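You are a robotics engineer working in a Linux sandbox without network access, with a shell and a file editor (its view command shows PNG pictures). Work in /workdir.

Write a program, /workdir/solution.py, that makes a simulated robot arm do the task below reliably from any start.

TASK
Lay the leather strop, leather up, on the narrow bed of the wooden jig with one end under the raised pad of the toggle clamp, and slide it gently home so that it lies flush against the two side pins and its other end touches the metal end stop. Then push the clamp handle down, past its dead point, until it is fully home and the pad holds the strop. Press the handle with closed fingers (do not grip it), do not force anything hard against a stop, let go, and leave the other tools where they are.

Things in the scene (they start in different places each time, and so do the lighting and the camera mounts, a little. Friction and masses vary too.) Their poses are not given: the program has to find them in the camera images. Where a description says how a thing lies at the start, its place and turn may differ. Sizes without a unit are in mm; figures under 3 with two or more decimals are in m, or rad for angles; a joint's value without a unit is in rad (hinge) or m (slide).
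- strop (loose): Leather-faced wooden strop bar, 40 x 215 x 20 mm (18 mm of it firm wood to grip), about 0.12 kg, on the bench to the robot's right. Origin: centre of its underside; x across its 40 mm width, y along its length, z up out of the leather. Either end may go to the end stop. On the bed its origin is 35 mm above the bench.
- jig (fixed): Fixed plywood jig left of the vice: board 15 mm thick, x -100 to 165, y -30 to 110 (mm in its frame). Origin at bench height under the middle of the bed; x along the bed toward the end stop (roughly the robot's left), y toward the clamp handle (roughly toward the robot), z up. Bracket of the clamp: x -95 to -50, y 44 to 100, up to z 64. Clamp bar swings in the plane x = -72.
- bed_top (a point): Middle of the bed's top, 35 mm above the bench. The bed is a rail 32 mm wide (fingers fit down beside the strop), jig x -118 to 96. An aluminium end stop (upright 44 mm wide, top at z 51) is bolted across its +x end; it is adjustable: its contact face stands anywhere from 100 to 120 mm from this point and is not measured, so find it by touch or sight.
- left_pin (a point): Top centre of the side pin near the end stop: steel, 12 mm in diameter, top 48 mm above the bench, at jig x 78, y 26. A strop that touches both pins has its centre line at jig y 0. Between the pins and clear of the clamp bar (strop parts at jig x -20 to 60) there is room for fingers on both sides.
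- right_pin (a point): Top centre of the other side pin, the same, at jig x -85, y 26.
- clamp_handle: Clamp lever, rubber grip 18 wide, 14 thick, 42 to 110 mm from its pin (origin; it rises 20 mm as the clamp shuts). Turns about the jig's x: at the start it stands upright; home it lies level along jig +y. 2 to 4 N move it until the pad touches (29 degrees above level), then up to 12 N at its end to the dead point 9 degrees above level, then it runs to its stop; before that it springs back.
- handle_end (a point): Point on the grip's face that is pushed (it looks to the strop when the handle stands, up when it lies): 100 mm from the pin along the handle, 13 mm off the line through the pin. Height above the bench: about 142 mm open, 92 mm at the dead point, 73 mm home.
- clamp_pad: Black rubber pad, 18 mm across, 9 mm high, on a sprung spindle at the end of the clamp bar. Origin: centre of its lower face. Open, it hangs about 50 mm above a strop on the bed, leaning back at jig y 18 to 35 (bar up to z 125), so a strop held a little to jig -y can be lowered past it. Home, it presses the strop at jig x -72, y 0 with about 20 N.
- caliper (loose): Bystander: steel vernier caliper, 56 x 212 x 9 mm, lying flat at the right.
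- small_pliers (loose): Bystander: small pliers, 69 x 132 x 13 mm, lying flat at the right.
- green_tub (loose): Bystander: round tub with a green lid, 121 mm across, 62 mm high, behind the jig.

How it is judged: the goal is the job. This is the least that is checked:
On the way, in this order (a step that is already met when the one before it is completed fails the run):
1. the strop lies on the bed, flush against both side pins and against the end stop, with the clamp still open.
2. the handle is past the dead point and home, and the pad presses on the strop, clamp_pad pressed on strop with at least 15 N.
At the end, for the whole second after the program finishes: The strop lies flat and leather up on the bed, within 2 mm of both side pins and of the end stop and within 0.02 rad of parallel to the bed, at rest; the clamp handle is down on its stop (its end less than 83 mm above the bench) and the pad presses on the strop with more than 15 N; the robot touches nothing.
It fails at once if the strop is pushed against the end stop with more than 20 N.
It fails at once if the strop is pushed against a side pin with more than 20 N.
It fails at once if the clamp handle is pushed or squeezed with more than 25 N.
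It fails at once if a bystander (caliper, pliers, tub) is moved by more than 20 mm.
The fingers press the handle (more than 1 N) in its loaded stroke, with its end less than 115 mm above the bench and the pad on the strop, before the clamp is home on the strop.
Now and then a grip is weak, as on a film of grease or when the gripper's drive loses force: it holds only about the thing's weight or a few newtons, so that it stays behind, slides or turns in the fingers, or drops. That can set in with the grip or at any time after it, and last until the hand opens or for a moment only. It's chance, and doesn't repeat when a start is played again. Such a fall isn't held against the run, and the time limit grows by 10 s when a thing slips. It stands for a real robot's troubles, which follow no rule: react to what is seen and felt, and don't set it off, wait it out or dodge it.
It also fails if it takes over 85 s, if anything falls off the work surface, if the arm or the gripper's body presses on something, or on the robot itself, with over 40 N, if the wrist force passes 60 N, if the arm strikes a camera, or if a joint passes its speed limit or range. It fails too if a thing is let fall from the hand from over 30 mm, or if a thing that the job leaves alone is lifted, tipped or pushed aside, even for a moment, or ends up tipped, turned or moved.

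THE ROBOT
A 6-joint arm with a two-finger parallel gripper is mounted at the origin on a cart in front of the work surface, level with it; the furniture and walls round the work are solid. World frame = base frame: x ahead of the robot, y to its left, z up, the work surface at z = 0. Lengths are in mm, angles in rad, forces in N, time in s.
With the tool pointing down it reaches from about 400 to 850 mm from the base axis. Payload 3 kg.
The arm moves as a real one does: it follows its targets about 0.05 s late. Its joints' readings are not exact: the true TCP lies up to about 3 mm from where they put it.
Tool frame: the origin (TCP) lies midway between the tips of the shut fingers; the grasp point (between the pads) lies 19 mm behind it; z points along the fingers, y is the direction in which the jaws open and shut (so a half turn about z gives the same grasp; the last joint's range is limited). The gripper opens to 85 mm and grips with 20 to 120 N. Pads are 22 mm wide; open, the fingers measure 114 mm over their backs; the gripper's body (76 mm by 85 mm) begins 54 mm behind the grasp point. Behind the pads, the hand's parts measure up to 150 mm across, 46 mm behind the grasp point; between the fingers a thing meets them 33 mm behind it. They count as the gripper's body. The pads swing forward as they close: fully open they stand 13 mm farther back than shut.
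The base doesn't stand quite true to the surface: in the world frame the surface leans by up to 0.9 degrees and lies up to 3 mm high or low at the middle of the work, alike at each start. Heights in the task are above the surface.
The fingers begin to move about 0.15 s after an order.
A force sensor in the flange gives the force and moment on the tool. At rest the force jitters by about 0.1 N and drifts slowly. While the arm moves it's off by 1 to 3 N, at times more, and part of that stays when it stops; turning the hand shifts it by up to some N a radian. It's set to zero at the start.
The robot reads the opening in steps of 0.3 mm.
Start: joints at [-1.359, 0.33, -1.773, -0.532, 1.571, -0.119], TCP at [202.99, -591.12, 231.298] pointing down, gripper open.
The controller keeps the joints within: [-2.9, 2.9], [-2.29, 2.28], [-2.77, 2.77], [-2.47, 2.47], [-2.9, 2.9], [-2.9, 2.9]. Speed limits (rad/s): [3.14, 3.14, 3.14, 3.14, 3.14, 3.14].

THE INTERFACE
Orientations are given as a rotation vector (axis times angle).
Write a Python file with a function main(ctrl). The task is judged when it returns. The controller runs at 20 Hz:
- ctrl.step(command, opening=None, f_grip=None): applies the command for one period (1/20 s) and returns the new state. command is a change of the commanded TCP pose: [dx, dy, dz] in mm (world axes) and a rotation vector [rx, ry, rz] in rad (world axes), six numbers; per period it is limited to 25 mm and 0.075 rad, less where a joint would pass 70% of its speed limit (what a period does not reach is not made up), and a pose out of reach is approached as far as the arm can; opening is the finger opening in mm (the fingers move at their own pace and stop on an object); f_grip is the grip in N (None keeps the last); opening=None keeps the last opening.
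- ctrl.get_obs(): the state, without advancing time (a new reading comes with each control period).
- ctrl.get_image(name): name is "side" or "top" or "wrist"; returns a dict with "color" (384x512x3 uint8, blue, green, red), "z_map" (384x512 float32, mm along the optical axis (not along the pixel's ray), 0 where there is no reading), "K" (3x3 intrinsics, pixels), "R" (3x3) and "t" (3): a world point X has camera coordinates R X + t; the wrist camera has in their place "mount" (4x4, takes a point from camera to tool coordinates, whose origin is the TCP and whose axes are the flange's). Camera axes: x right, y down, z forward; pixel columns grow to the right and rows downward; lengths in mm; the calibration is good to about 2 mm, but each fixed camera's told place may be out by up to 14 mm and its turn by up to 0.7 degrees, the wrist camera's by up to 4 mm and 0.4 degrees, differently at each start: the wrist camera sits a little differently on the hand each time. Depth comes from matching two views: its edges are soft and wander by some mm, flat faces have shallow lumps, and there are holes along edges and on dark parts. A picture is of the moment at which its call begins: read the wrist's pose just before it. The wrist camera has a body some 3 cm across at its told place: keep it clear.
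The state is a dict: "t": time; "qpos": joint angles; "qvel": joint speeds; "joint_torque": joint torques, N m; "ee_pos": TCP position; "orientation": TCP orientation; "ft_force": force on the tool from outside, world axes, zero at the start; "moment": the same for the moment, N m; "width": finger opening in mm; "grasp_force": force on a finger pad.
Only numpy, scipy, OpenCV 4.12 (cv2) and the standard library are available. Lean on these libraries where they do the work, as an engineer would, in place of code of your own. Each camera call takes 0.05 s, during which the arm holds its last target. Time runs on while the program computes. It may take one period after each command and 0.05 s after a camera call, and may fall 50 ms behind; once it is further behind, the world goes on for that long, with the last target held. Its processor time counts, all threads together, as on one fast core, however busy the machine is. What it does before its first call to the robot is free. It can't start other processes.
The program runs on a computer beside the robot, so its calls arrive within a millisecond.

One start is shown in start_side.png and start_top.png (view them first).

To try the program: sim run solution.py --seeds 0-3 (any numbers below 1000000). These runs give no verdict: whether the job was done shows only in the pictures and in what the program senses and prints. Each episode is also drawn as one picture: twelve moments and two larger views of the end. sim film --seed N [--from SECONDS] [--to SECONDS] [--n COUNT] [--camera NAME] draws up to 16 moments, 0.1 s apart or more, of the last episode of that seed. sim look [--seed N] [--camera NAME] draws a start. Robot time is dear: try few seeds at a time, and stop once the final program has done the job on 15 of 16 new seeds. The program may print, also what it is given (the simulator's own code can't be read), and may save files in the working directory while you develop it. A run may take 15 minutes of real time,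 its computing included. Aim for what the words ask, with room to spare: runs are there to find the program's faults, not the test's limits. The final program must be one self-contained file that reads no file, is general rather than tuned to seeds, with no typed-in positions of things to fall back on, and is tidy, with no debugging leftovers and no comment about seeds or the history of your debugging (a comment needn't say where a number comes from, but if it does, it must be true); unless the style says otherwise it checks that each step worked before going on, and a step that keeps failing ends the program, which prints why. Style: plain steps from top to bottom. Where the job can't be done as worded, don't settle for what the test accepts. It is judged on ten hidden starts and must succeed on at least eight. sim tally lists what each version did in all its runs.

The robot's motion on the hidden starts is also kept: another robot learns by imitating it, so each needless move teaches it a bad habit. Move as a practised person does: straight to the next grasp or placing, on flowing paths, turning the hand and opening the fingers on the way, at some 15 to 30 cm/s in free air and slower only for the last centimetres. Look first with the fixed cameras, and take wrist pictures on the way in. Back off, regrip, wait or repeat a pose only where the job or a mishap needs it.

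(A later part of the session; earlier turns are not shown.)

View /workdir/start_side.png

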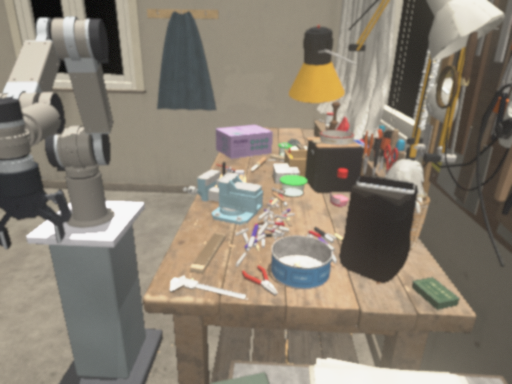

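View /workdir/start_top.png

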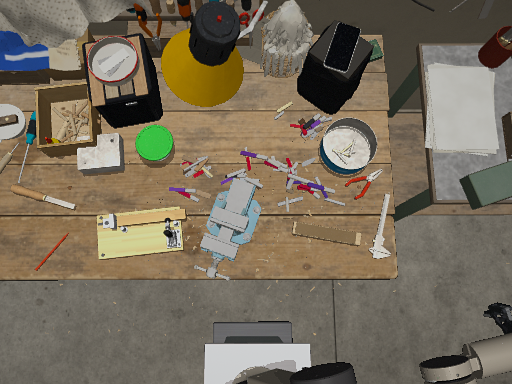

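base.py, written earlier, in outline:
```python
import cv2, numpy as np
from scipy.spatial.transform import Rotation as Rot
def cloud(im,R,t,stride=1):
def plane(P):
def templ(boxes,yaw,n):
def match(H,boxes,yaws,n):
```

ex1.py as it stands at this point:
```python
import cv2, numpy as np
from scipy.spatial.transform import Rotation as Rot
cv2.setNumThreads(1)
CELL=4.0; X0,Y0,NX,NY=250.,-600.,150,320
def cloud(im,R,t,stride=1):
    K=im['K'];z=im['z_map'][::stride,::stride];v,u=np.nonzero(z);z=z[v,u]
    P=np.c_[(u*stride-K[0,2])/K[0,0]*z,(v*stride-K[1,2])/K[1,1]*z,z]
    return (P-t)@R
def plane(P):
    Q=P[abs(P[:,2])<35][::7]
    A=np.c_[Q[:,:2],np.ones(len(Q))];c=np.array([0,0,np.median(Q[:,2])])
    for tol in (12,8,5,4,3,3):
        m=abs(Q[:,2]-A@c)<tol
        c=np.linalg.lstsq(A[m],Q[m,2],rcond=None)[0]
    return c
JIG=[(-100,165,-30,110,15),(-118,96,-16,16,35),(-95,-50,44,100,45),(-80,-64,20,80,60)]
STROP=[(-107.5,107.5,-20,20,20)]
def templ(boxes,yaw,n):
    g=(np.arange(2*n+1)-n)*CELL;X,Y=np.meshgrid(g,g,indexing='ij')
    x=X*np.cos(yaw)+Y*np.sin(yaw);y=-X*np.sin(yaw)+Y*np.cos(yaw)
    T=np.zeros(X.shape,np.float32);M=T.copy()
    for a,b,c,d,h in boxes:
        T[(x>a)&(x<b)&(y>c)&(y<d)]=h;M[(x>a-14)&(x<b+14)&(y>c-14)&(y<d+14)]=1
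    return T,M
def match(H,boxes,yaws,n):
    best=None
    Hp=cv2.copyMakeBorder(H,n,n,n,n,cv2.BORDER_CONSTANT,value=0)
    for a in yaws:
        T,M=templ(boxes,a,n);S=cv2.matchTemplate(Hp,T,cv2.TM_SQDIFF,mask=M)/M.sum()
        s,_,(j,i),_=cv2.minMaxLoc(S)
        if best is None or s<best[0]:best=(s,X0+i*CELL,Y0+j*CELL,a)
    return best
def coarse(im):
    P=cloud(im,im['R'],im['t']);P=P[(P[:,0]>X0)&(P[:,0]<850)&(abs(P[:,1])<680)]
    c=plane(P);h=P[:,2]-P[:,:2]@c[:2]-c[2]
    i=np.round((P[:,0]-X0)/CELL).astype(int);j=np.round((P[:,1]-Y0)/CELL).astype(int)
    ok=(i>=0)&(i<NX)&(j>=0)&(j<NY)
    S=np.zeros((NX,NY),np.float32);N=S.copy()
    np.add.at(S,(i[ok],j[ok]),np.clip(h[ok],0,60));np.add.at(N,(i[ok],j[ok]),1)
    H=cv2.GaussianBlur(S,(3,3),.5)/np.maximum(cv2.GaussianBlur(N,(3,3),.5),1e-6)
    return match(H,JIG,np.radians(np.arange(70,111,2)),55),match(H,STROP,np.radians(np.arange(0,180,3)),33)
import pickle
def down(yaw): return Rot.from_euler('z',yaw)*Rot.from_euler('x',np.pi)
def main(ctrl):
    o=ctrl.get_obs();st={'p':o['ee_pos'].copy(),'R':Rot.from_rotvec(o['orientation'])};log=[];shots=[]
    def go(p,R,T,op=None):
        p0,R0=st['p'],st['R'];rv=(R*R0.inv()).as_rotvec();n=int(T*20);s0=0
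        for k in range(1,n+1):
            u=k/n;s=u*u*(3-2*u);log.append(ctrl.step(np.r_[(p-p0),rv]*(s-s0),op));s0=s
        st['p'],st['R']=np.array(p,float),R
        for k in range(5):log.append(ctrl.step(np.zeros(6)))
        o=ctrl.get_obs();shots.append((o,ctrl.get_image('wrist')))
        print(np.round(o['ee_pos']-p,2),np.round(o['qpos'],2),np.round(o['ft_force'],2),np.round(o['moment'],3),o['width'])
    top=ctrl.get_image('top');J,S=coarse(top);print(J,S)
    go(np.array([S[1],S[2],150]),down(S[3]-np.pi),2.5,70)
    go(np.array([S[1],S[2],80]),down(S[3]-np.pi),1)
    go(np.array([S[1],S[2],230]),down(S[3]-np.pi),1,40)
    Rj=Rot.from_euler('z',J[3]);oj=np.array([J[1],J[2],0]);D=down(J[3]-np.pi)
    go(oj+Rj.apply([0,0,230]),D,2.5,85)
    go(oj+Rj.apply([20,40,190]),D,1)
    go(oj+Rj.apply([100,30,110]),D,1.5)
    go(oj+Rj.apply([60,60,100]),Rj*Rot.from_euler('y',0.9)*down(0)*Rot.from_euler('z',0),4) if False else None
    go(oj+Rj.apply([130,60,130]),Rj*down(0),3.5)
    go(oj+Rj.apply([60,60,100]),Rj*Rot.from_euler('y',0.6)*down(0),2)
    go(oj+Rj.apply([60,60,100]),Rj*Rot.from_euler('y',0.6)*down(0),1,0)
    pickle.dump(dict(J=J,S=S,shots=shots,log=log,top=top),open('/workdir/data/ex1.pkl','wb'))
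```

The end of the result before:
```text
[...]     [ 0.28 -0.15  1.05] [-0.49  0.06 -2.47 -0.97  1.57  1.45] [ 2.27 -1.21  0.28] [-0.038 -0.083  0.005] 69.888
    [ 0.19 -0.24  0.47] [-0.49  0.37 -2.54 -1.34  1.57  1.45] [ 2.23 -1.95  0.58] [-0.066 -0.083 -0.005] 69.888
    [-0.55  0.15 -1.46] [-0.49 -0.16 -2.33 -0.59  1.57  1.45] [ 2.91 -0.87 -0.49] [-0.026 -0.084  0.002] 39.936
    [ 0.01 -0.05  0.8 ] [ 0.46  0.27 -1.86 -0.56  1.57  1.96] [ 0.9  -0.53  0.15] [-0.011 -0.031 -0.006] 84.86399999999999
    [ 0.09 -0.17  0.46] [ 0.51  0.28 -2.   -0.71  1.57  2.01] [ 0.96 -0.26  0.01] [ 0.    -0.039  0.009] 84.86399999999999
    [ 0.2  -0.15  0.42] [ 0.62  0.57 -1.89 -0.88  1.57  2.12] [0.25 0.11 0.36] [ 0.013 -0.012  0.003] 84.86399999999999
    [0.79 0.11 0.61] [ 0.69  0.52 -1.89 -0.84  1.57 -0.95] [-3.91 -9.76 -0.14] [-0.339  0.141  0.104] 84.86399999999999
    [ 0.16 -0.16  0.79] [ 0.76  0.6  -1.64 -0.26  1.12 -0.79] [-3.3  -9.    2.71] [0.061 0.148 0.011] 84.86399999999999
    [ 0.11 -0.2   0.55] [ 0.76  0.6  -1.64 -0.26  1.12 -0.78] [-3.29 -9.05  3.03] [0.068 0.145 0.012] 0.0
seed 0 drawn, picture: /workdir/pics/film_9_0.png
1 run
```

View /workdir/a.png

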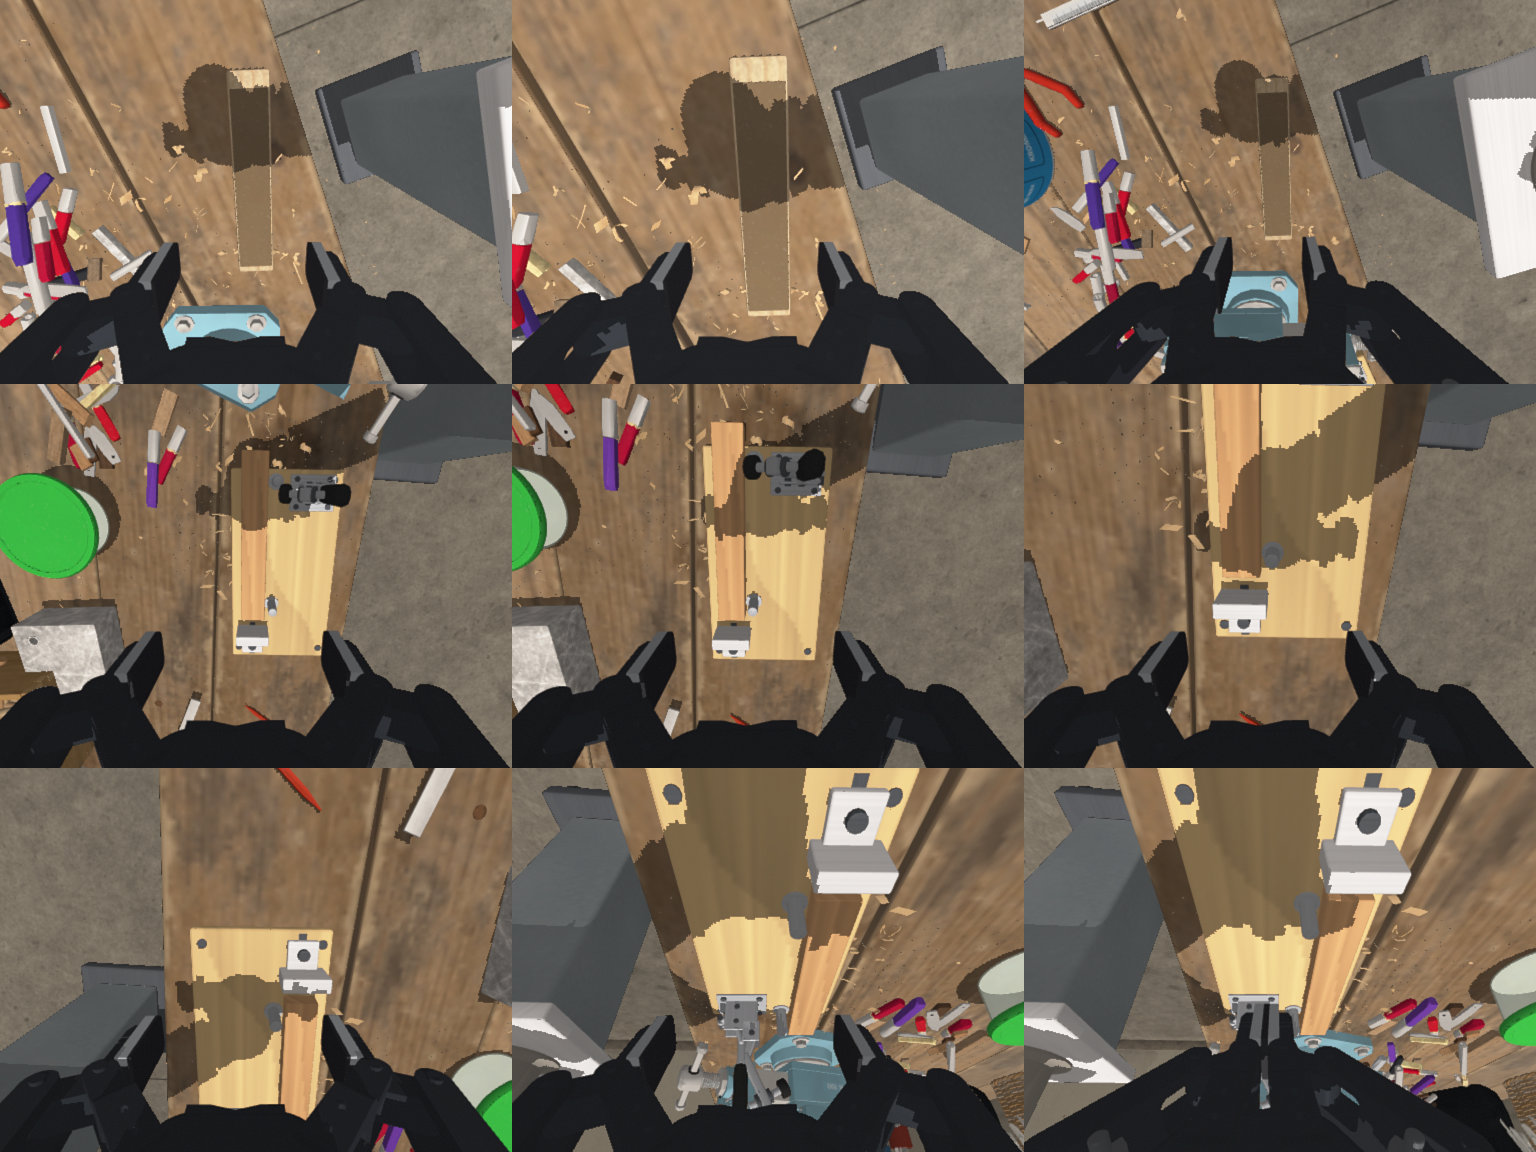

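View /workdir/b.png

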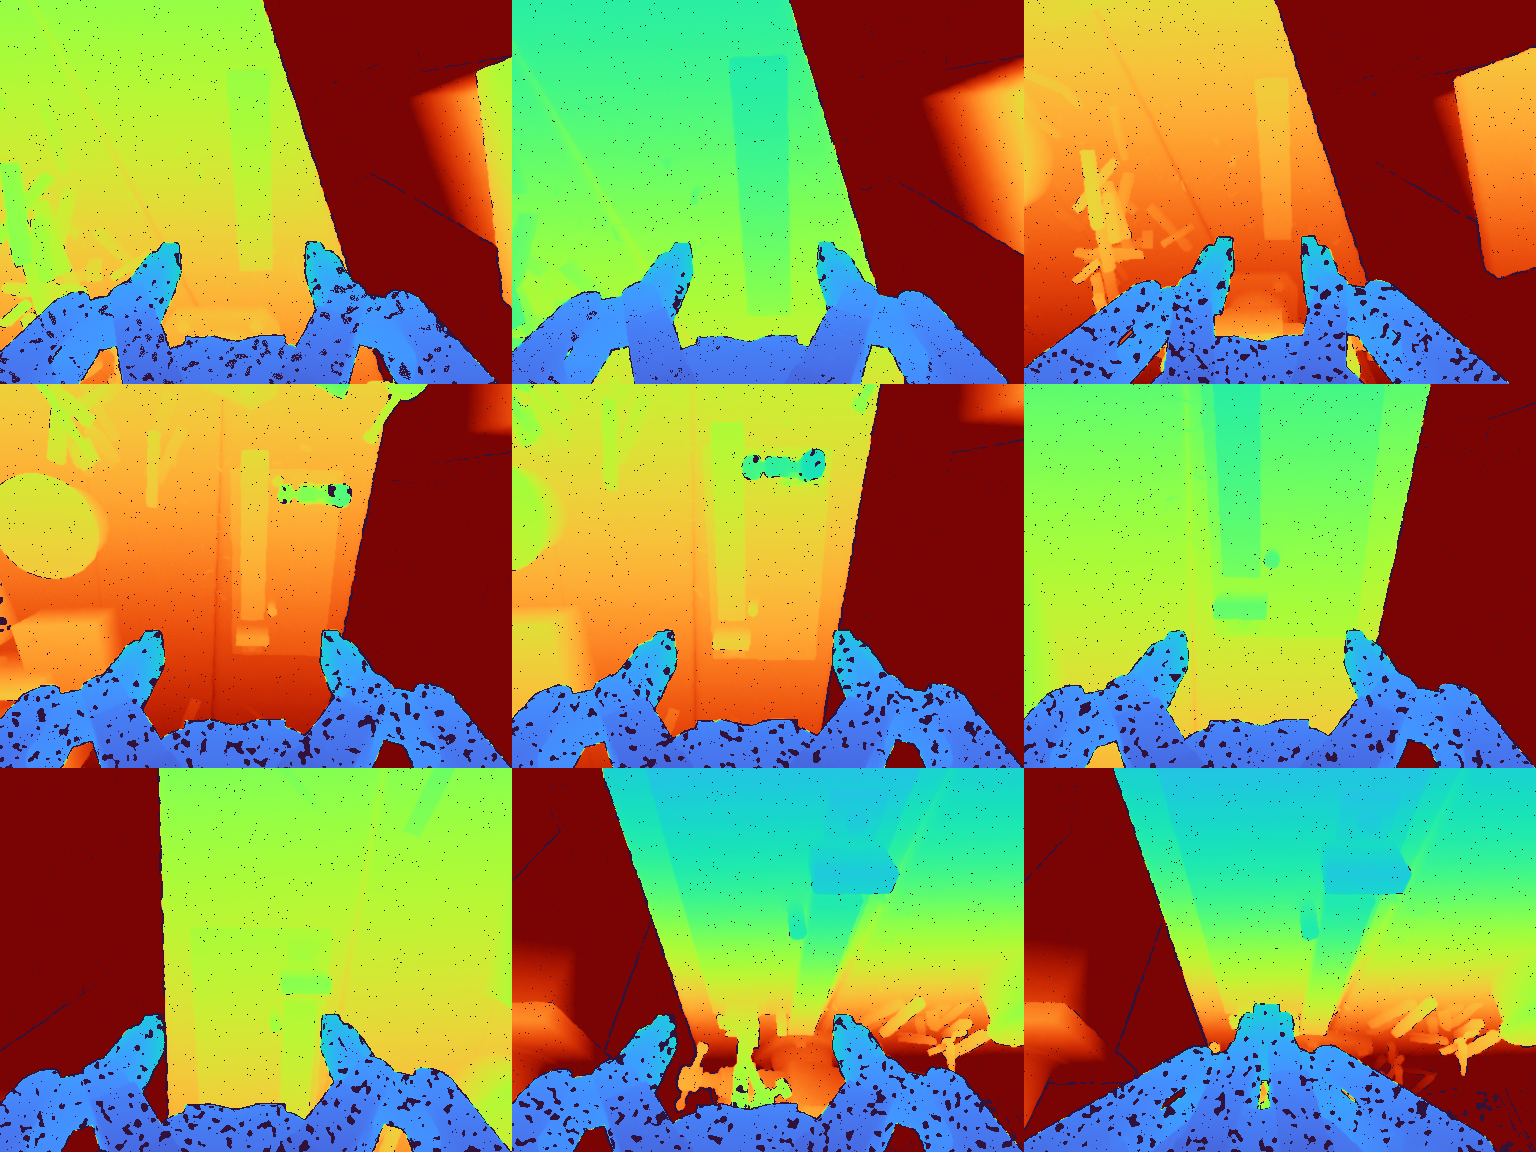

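```bash
cd /workdir; cat > v3.py <<'E'
import pickle,cv2,numpy as np
from base import *
d=pickle.load(open('data/ex1.pkl','rb'))
def wcloud(o,im,stride=1):
    R=Rot.from_rotvec(o['orientation']).as_matrix();M=im['mount']
    Rc=R@M[:3,:3];pc=o['ee_pos']+R@M[:3,3]
    return cloud(im,Rc.T,-Rc.T@pc,stride)
def scat(a,b,c,al,bl,cl,s=3):
    img=np.zeros((int((bl[1]-bl[0])*s),int((al[1]-al[0])*s),3),np.uint8)
    col=cv2.applyColorMap(np.clip((c-cl[0])/(cl[1]-cl[0])*255,0,255).astype(np.uint8)[:,None],cv2.COLORMAP_TURBO)[:,0]
    u=((a-al[0])*s).astype(int);v=((bl[1]-b)*s).astype(int);ok=(u>=0)&(u<img.shape[1]-2)&(v>=0)&(v<img.shape[0]-2)
    for g in range(-400,400,20):
        cv2.line(img,(int((g-al[0])*s),0),(int((g-al[0])*s),2000),(70,70,70));cv2.line(img,(0,int((bl[1]-g)*s)),(2000,int((bl[1]-g)*s)),(70,70,70))
    for du in(0,1):
        for dv in(0,1): img[v[ok]+dv,u[ok]+du]=col[ok]
    for g in range(-400,400,20):
        cv2.putText(img,str(g),(int((g-al[0])*s),10),0,.35,(255,255,255));cv2.putText(img,str(g),(0,int((bl[1]-g)*s)),0,.35,(255,255,255))
    return img
if __name__=='__main__':
  out=[];side=[]
  for k,(o,im) in enumerate(d['shots']):
    P=wcloud(o,im);c=plane(P);print(k,c,c@[*o['ee_pos'][:2],1], c@[500,100,1])
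    P[:,2]-=P[:,:2]@c[:2]+c[2]
    F=d['S'] if k<3 else d['J']
    Q=Rot.from_euler('z',-F[3]).apply(P-[F[1],F[2],0])
    if k in(0,1,3,4,5,6): m=Q[:,2]<70;out.append(scat(Q[m,0],Q[m,1],Q[m,2],(-130,170),(-40,120),(-5,55)))
    if k in(3,4,7): m=(Q[:,0]>-90)&(Q[:,0]<-50);side.append(scat(Q[m,1],Q[m,2],Q[m,0],(-20,130),(0,170),(-90,-50),4))
  cv2.imwrite('a.png',np.vstack([np.hstack(out[i:i+2]) for i in(0,2,4)]));cv2.imwrite('b.png',np.hstack(side))
E
python3 v3.py
```

View /workdir/a.png

View /workdir/b.png

View /workdir/pics/film_9_0.png

```text
0 [-1.92329975e-03 -9.03733463e-03  3.90366972e+00] 4.365762714717759 2.038286381247552
1 [-2.64405335e-03 -8.94669417e-03  3.99420917e+00] 4.143176313795517 1.7775130817039297
2 [-2.99105793e-03 -9.40926318e-03  4.64905326e+00] 4.716268467581057 2.2125979717720594
3 [-2.57733780e-03 -5.72868575e-03  3.55992998e+00] 0.38735175069050864 1.6983925070969825
4 [-2.43709363e-03 -5.72534362e-03  3.56869185e+00] 0.4705181201777582 1.7776106712226845
5 [-2.20930530e-03 -5.01211062e-03  2.74776141e+00] -0.41294176149777595 1.141897695856282
6 [-1.24040801e-02 -9.34830310e-03  9.35315519e+00] -0.26901214832784426 2.2162848448965233
7 [-3.54455429e-02  1.31848870e-02  1.75142728e+01] 7.041338799175179 1.1099900731729626
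8 [-1.21434350e-02 -1.00300817e-02  1.01774962e+01] 1.0116500369488861 3.1027705762034987
```

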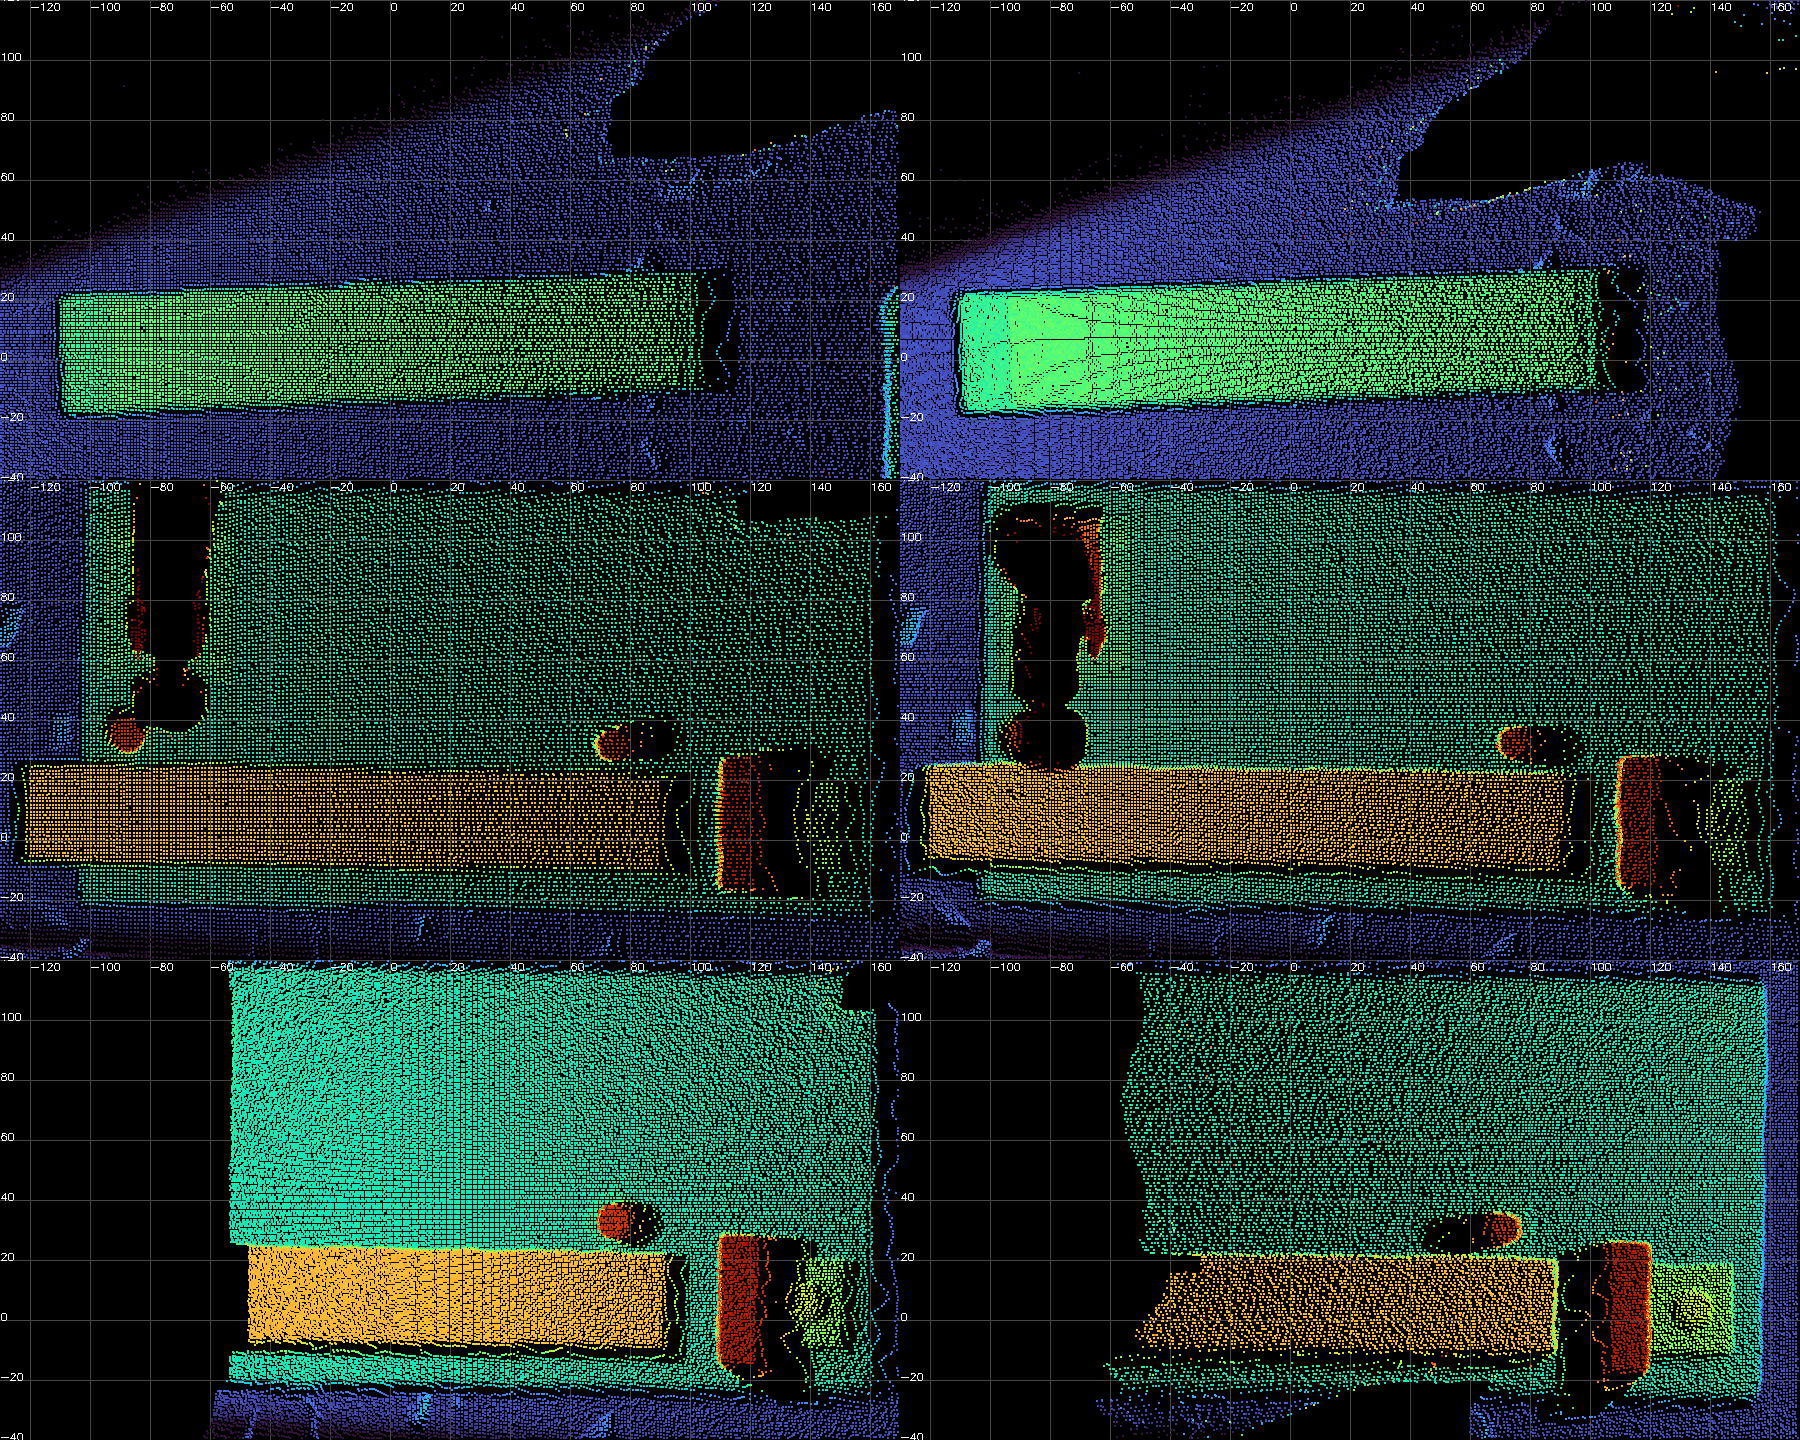

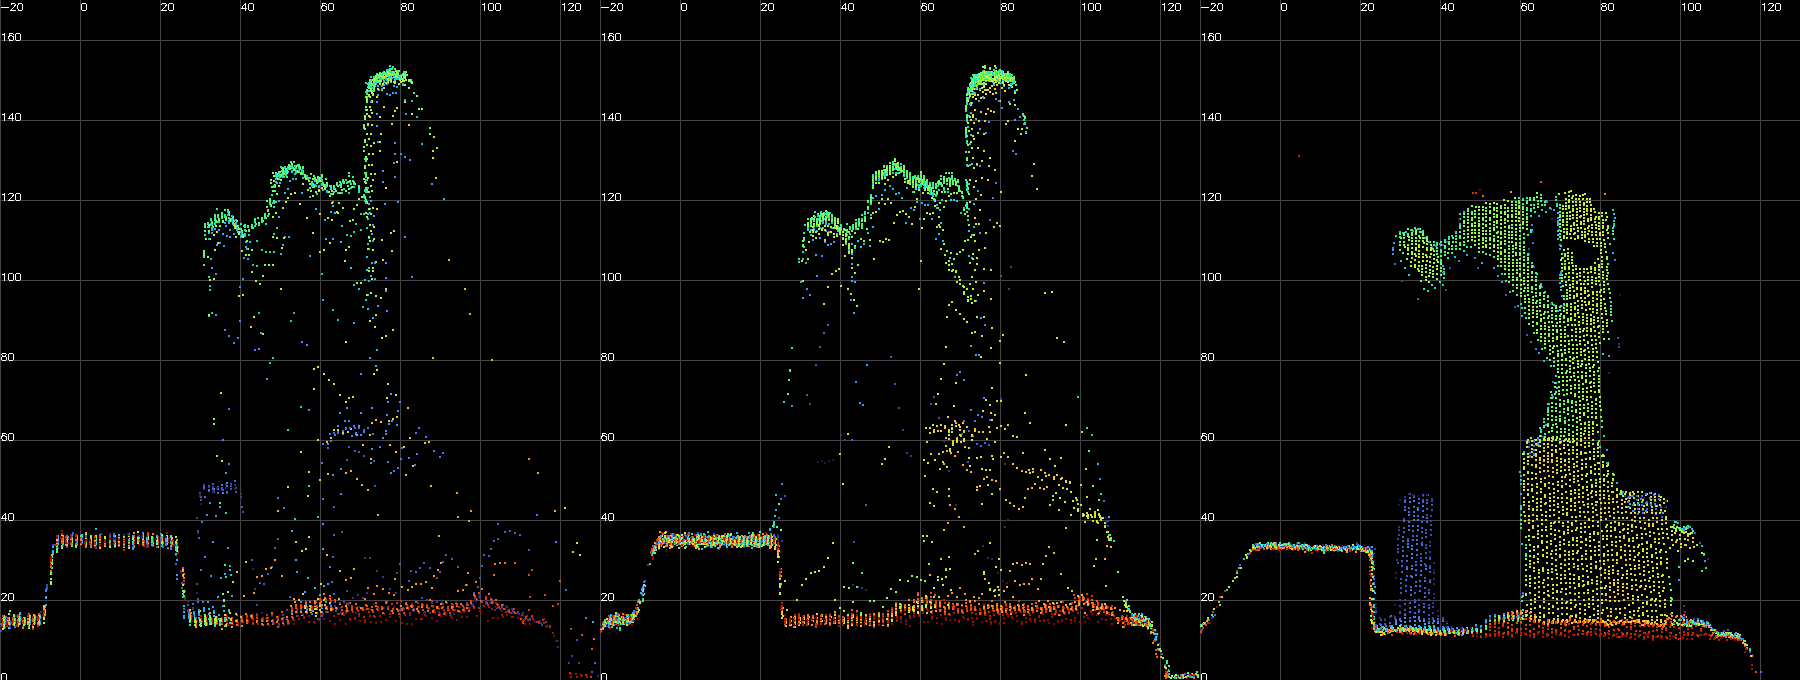

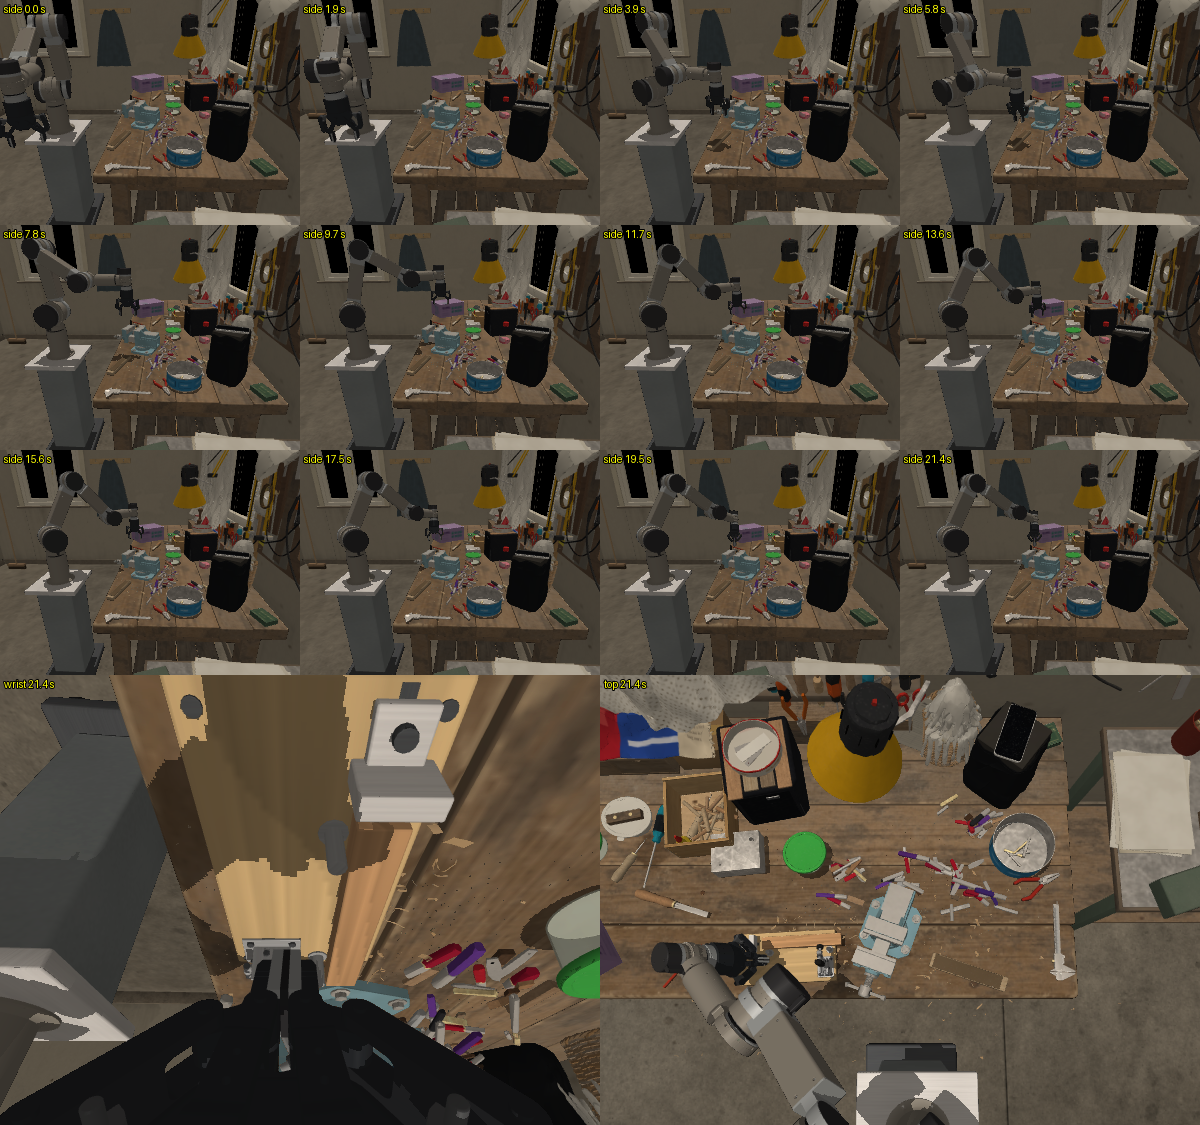

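```bash
cd /workdir; cat > vis.py <<'E'
"""Lay the strop in the jig, slide it home by touch and shut the toggle clamp.

Lengths are in mm, angles in rad, forces in N. Poses are 4x4 matrices. The strop's
frame here has its origin in the middle of its underside and x along its length.
"""
import cv2
import numpy as np
from scipy.interpolate import CubicHermiteSpline
from scipy.optimize import least_squares
from scipy.spatial.transform import Rotation

cv2.setNumThreads(1)

DT = 0.05
STROP_LENGTH, STROP_WIDTH, STROP_HEIGHT = 215.0, 40.0, 20.0
BED_LENGTH, BED_WIDTH, BED_TOP, BED_MIDDLE_X = 214.0, 32.0, 35.0, -11.0
PINS = [(-85.0, 26.0), (78.0, 26.0)]
STOP_THICKNESS = 12.0


class Failure(Exception):
    """The job can't go on."""


# ---------------------------------------------------------------- geometry

def pose(x=0.0, y=0.0, z=0.0, turn=(0.0, 0.0, 0.0)):
    matrix = np.eye(4)
    matrix[:3, :3] = Rotation.from_rotvec(turn).as_matrix()
    matrix[:3, 3] = x, y, z
    return matrix


def frame(origin, along, up):
    """The pose at origin with its z axis up and its x axis nearest to along."""
    z = up / np.linalg.norm(up)
    y = np.cross(z, along)
    y /= np.linalg.norm(y)
    return np.vstack([np.column_stack([np.cross(y, z), y, z, origin]), [0, 0, 0, 1]])


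def local(matrix, points):
    return (points - matrix[:3, 3]) @ matrix[:3, :3]


# ---------------------------------------------------------------- vision

class View:
    """A depth picture with its pixels as world points."""

    def __init__(self, image, hand=None):
        self.K, self.color = image["K"], image["color"]
        self.depth = cv2.medianBlur(image["z_map"], 3)
        if hand is None:
            self.camera = np.linalg.inv(np.vstack([np.c_[image["R"], image["t"]], [0, 0, 0, 1]]))
            stride = 1
        else:
            self.camera = hand @ image["mount"]
            stride = 2
        self.hand = hand
        z = self.depth[::stride, ::stride]
        rows, cols = np.indices(z.shape, np.float32) * stride
        rays = np.dstack([(cols - self.K[0, 2]) / self.K[0, 0] * z, (rows - self.K[1, 2]) / self.K[1, 1] * z, z])
        self.grid = cv2.transform(rays.astype(np.float32), self.camera[:3])
        self.valid = z > 0
        self.points = self.grid[self.valid]

    def project(self, points):
        """Pixel columns, pixel rows and depths of world points."""
        seen = local(self.camera, points) @ self.K.T
        return seen[..., 0] / seen[..., 2], seen[..., 1] / seen[..., 2], seen[..., 2]

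    def bench(self):
        """A frame in the bench top, above the world's origin."""
        points = self.points[::11]
        points = points[(abs(points[:, 2]) < 35) & (points[:, 0] > 300) & (np.hypot(*points[:, :2].T) < 900)]
        design = np.c_[points[:, :2], np.ones(len(points))]
        fit = np.array([0.0, 0.0, np.percentile(points[:, 2], 25)])
        for band in (9, 6, 4, 3, 3):
            near = abs(points[:, 2] - design @ fit) < band
            fit = np.linalg.lstsq(design[near], points[near, 2], rcond=None)[0]
        return frame([0, 0, fit[2]], [1, 0, 0], np.array([-fit[0], -fit[1], 1]))

    def bars(self):
        """The flat faces about as long as the strop, each as (pose of its middle, width)."""
        relief = cv2.morphologyEx(cv2.medianBlur(self.grid[..., 2].copy(), 3), cv2.MORPH_GRADIENT, np.ones((3, 3)))
        count, labels, stats, _ = cv2.connectedComponentsWithStats(
            ((relief < 6) & self.valid).astype(np.uint8), connectivity=4)
        found = []
        for label in range(1, count):
            left, top, cols, rows, area = stats[label]
            if not 100 < area < 8000:
                continue
            window = np.s_[max(top - 3, 0):top + rows + 3, max(left - 3, 0):left + cols + 3]
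            core = labels[window] == label
            face = plane_of(self.grid[window][core])
            rim = cv2.dilate(core.astype(np.uint8), np.ones((5, 5))) > 0
            points = local(face, self.grid[window][rim & self.valid[window]])
            points = points[abs(points[:, 2]) < 4.5]
            if len(points) < area / 2:
                continue
            low, high = np.percentile(points[:, :2], [0.5, 99.5], axis=0)
            length, width = high - low
            if abs(length - STROP_LENGTH) < 18 and 10 < width < STROP_WIDTH + 8 and face[2, 2] > 0.6:
                found.append((face @ pose(*(low + high) / 2), width))
        return found

    def fit_outline(self, guess, outline, reach):
        """Shift and turn guess in its plane until the outline lies on the steps in the depth picture.

        Each row of the outline is a point on a top edge and its outward normal: x, y, z, nx, ny.
        """
        spots, normals = outline[:, :3], np.c_[outline[:, 3:], np.zeros(len(outline))]
        offsets = np.arange(-reach - 4, reach + 4, 0.5)
        probes = spots[:, None] + offsets[:, None] * normals[:, None]
        cols, rows, expected = self.project(probes @ guess[:3, :3].T + guess[:3, 3])
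        depth = cv2.remap(self.depth, cols.astype(np.float32), rows.astype(np.float32), cv2.INTER_NEAREST)
        drop = (local(guess, self.camera[:3, 3])[2] - spots[:, 2:]) * (depth / expected - 1)
        windows = np.lib.stride_tricks.sliding_window_view
        score = windows(abs(drop) < 4.5, 8, axis=1).sum(2)[:, :-8] + windows(drop >= 4.5, 8, axis=1).sum(2)[:, 8:]
        seen = score.max(1) >= 14
        misses = offsets[score.argmax(1) + 8][seen] - 0.25
        spots, normals = spots[seen], normals[seen]
        if min((normals[:, :2] ** 2).sum(0)) < 4:
            return None
        design = np.c_[normals[:, :2], np.cross(spots, normals)[:, 2] / 100]
        x, y, yaw = least_squares(lambda q: design @ q - misses, np.zeros(3), lambda q: design, loss="soft_l1").x
        self.dbg=(seen.sum(),(normals[:, :2] ** 2).sum(0),np.median(abs(design@[x,y,yaw]-misses)))
        return guess @ pose(x, y, 0, (0, 0, yaw / 100))


def plane_of(points):
    """The pose at the points' centre, x along their longest spread and z up out of their plane."""
    centre = points.mean(0, dtype=float)
    axes = np.linalg.eigh(np.cov(points.T))[1]
    return frame(centre, axes[:, 2] * np.copysign(1, axes[1, 2]), axes[:, 0] * np.copysign(1, axes[2, 0]))


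def box_outline(x0, x1, y0, y1, z):
    xs, ys = np.arange(x0 + 4, x1 - 3, 5.0), np.arange(y0 + 4, y1 - 3, 3.0)
    return np.array([(x, y, z, 0, n) for x in xs for y, n in ((y0, -1), (y1, 1))]
                    + [(x, y, z, n, 0) for y in ys for x, n in ((x0, -1), (x1, 1))])


def pin_outline(x, y):
    turns = np.arange(12) * np.pi / 6
    return np.array([(x + 6 * c, y + 6 * s, 48, c, s) for c, s in zip(np.cos(turns), np.sin(turns))])


JIG_OUTLINE = np.vstack([box_outline(-100, 165, -30, 110, 15), box_outline(-118, 96, -16, 16, BED_TOP),
                         pin_outline(*PINS[0]), pin_outline(*PINS[1])])
STROP_OUTLINE = box_outline(-STROP_LENGTH / 2, STROP_LENGTH / 2, -STROP_WIDTH / 2, STROP_WIDTH / 2, STROP_HEIGHT - 0.5)


def onto(bench, thing):
    """The pose of thing, set level on the bench."""
    spot = thing[:3, 3] - bench[:3, 2] * local(bench, thing[:3, 3])[2]
    return frame(spot, thing[:3, 0], bench[:3, 2])
E
cat > t1.py <<'E'
from vis import *
import pickle,time
np.set_printoptions(precision=2,suppress=True,linewidth=150)
def d(m): return np.r_[m[:3,3],np.degrees(np.arctan2(m[1,0],m[0,0]))]
for i in range(8):
    D=pickle.load(open(f'data/s{i}.pkl','rb'));t=time.time()
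    v=View(D['top']);b=v.bench();t1=time.time();bars=v.bars();t2=time.time()
    print(i,[(d(m),round(local(b,m[:3,3])[2],1),round(w,1)) for m,w in bars],round(t1-t,3),round(t2-t1,3))
    for m,w in bars:
        if abs(local(b,m[:3,3])[2]-35)<5:
            J=onto(b,m@pose(11));t=time.time();J=v.fit_outline(J,JIG_OUTLINE,10);P=local(J,v.points);P=P[(abs(P[:,1])<15)&(P[:,0]>90)&(P[:,0]<145)&(P[:,2]>43)]
            print('   ',d(J),v.dbg,time.time()-t,P[:,0].mean()-6,len(P))
            if i==0:J0=J
D=pickle.load(open('data/ex1.pkl','rb'))
for k,(o,im) in enumerate(D['shots'][:7]):
    t=time.time();v=View(im,pose(*o['ee_pos'],o['orientation']));b=v.bench();bars=v.bars()
    print(k,[(d(m),round(local(b,m[:3,3])[2],1),round(w,1)) for m,w in bars],time.time()-t)
    if k<3: print('   ',d(v.fit_outline(bars[0][0]@pose(z=-20),STROP_OUTLINE,5)),v.dbg)
    else:
        J=v.fit_outline(onto(b,J0),JIG_OUTLINE,14);print('   ',d(J),v.dbg);J=v.fit_outline(J,JIG_OUTLINE,3);print('   ',d(J),v.dbg)
# finger position variation
for i in range(8):
    D=pickle.load(open(f'data/s{i}.pkl','rb'));v=View(D['wrist'],np.eye(4));P=v.points;P=P[(P[:,2]>-45)&(P[:,2]<0)&(abs(P[:,0])<20)&(abs(P[:,1])<60)]
    print(P[P[:,1]>0].mean(0),P[P[:,1]<0].mean(0),np.percentile(P[:,2],99),np.percentile(P[:,0],97))
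E
python3 t1.py
```

```text
0 [(array([615.14, 673.84,  18.45,  71.08]), np.float64(20.9), np.float64(22.0)), (array([ 644.72, -875.99, -552.1 ,   90.02]), np.float64(-561.4), np.float64(28.4)), (array([499.82, 313.64,  35.9 ,  94.13]), np.float64(34.0), np.float64(36.6)), (array([ 416.89, -139.23,   24.67,   70.29]), np.float64(18.2), np.float64(40.5))] 0.129 0.018
    [501.81 321.78   1.76  92.85] (np.int64(257), array([ 91., 166.]), np.float64(2.0689847234568175)) 0.04927253723144531 112.6580315864383 44
1 [(array([ 491.91, -238.6 ,   33.41,   93.37]), np.float64(19.4), np.float64(37.6)), (array([460.59, 336.8 ,  39.19,  92.24]), np.float64(34.1), np.float64(41.3))] 0.041 0.023
    [464.11 341.3    5.    91.86] (np.int64(248), array([ 74., 174.]), np.float64(3.172216498083629)) 0.010658502578735352 100.98069784903684 41
2 [(array([476.69, 336.23,  29.71,  93.41]), np.float64(33.7), np.float64(40.4)), (array([ 410.05, -187.1 ,   16.47,   77.34]), np.float64(20.2), np.float64(37.4))] 0.024 0.025
    [479.2  344.26  -4.01  91.92] (np.int64(265), array([ 91., 174.]), np.float64(3.171691727277199)) 0.009010553359985352 117.24444693616464 52
3 [(array([ 662.92, -871.06, -555.93,   91.79]), np.float64(-565.0), np.float64(34.0)), (array([554.98, 388.34,  38.47,  86.4 ]), np.float64(33.8), np.float64(42.8)), (array([ 516.23, -167.68,   27.34,   93.5 ]), np.float64(20.3), np.float64(36.2))] 0.01 0.02
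    [559.53 393.3    4.67  85.87] (np.int64(259), array([ 83., 176.]), np.float64(1.8158844218684713)) 0.010076522827148438 102.81894514590017 45
4 [(array([599.49, 680.33,   0.2 ,  72.95]), np.float64(18.0), np.float64(29.8)), (array([538.3 , 318.16,  18.9 ,  82.84]), np.float64(33.6), np.float64(41.1)), (array([ 443.39, -232.14,   10.04,  106.67]), np.float64(19.9), np.float64(36.6))] 0.013 0.026
    [543.81 323.46 -14.79  82.06] (np.int64(267), array([ 91., 176.]), np.float64(2.490272415296595)) 0.04149770736694336 113.22089945815252 45
5 [(array([526.48, 344.94,  19.68,  86.16]), np.float64(34.4), np.float64(43.9)), (array([ 409.45, -163.01,   10.83,   93.65]), np.float64(20.2), np.float64(38.2))] 0.013 0.027
    [531.46 349.07 -14.79  85.31] (np.int64(250), array([ 79., 171.]), np.float64(2.141694056696175)) 0.012372255325317383 100.89679586279594 35
6 [(array([519.98, 288.83,  37.68,  89.03]), np.float64(34.8), np.float64(37.0)), (array([ 654.  , -876.23, -543.61,   89.72]), np.float64(-563.4), np.float64(33.8)), (array([ 494.2 , -231.98,   31.2 ,   65.38]), np.float64(20.2), np.float64(37.5))] 0.015 0.024
    [522.75 296.65   2.79  88.19] (np.int64(265), array([ 89., 176.]), np.float64(2.593529999606345)) 0.010976552963256836 120.43471926230278 47
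7 [(array([533.86, 326.59,  31.38,  85.34]), np.float64(34.5), np.float64(38.6)), (array([ 439.67, -207.08,   19.41,   52.9 ]), np.float64(18.8), np.float64(41.2))] 0.014 0.024
    [538.08 335.04  -3.13  84.91] (np.int64(267), array([ 92., 175.]), np.float64(2.4980268959612433)) 0.009169816970825195 106.99519751570503 39
0 [(array([ 410.87, -141.62,   24.32,   71.18]), np.float64(19.9), np.float64(38.2))] 0.01919269561767578
    [ 410.9  -141.6     4.32   71.23] (np.int64(106), array([22., 84.]), np.float64(1.287901230755239))
1 [(array([ 410.65, -141.34,   24.03,   71.28]), np.float64(19.8), np.float64(38.1))] 0.015902042388916016
    [ 410.39 -141.74    4.03   71.21] (np.int64(106), array([22., 84.]), np.float64(1.0905003538668274))
2 [(array([ 411.42, -141.26,   24.54,   71.31]), np.float64(19.8), np.float64(38.1))] 0.013278722763061523
    [ 411.38 -141.44    4.54   71.24] (np.int64(106), array([22., 84.]), np.float64(1.2670776479245371))
3 [(array([494.55, 311.41,  35.41,  93.31]), np.float64(34.9), np.float64(30.3))] 0.014984846115112305
    [494.75 322.99   0.42  93.04] (np.int64(275), array([ 92.75, 182.25]), np.float64(0.7290960178711383))
    [494.74 323.02   0.42  93.02] (np.int64(289), array([105., 184.]), np.float64(0.7533723884866114))
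4 [(array([495.13, 312.58,  35.57,  93.41]), np.float64(35.0), np.float64(31.8))] 0.01766681671142578
    [494.22 322.94   0.54  92.99] (np.int64(264), array([ 81., 183.]), np.float64(0.8187504798972551))
    [494.18 322.84   0.54  92.96] (np.int64(278), array([ 94., 184.]), np.float64(0.8133885164234509))
5 [(array([361.53, 373.16,  -0.21,  91.62]), np.float64(-0.3), np.float64(36.1))] 0.015171051025390625
    [493.82 322.17   0.05  93.  ] (np.int64(188), array([ 51., 137.]), np.float64(0.6126744769603452))
    [493.84 322.23   0.05  92.99] (np.int64(195), array([ 57., 138.]), np.float64(0.6950215113809093))
6 [] 0.01246953010559082
    [495.93 320.55   0.21  93.06] (np.int64(176), array([ 54.5, 121.5]), np.float64(0.6723049925484408))
    [495.99 320.69   0.2   93.14] (np.int64(182), array([ 60., 122.]), np.float64(0.7355419843007097))
[  3.13  47.49 -32.41] [  2.68 -43.19 -31.99] -11.658143 9.36198
[  4.96  46.73 -32.17] [  4.09 -44.44 -32.53] -15.116882 11.581628
[  4.13  43.73 -32.39] [  3.02 -47.1  -32.09] -14.426783 10.007231
[  2.48  46.58 -32.01] [  1.51 -44.12 -32.01] -15.246487 8.619897
[  7.02  46.2  -30.05] [  5.02 -44.37 -30.2 ] -12.549594 12.104298
[  8.77  46.96 -31.87] [  7.07 -43.67 -30.62] -13.542643 14.233414
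[  4.32  47.55 -33.54] [  3.96 -43.85 -33.08] -13.899942 11.072565
[  5.69  45.42 -32.29] [  4.25 -45.44 -32.58] -13.8879385 11.618967
```

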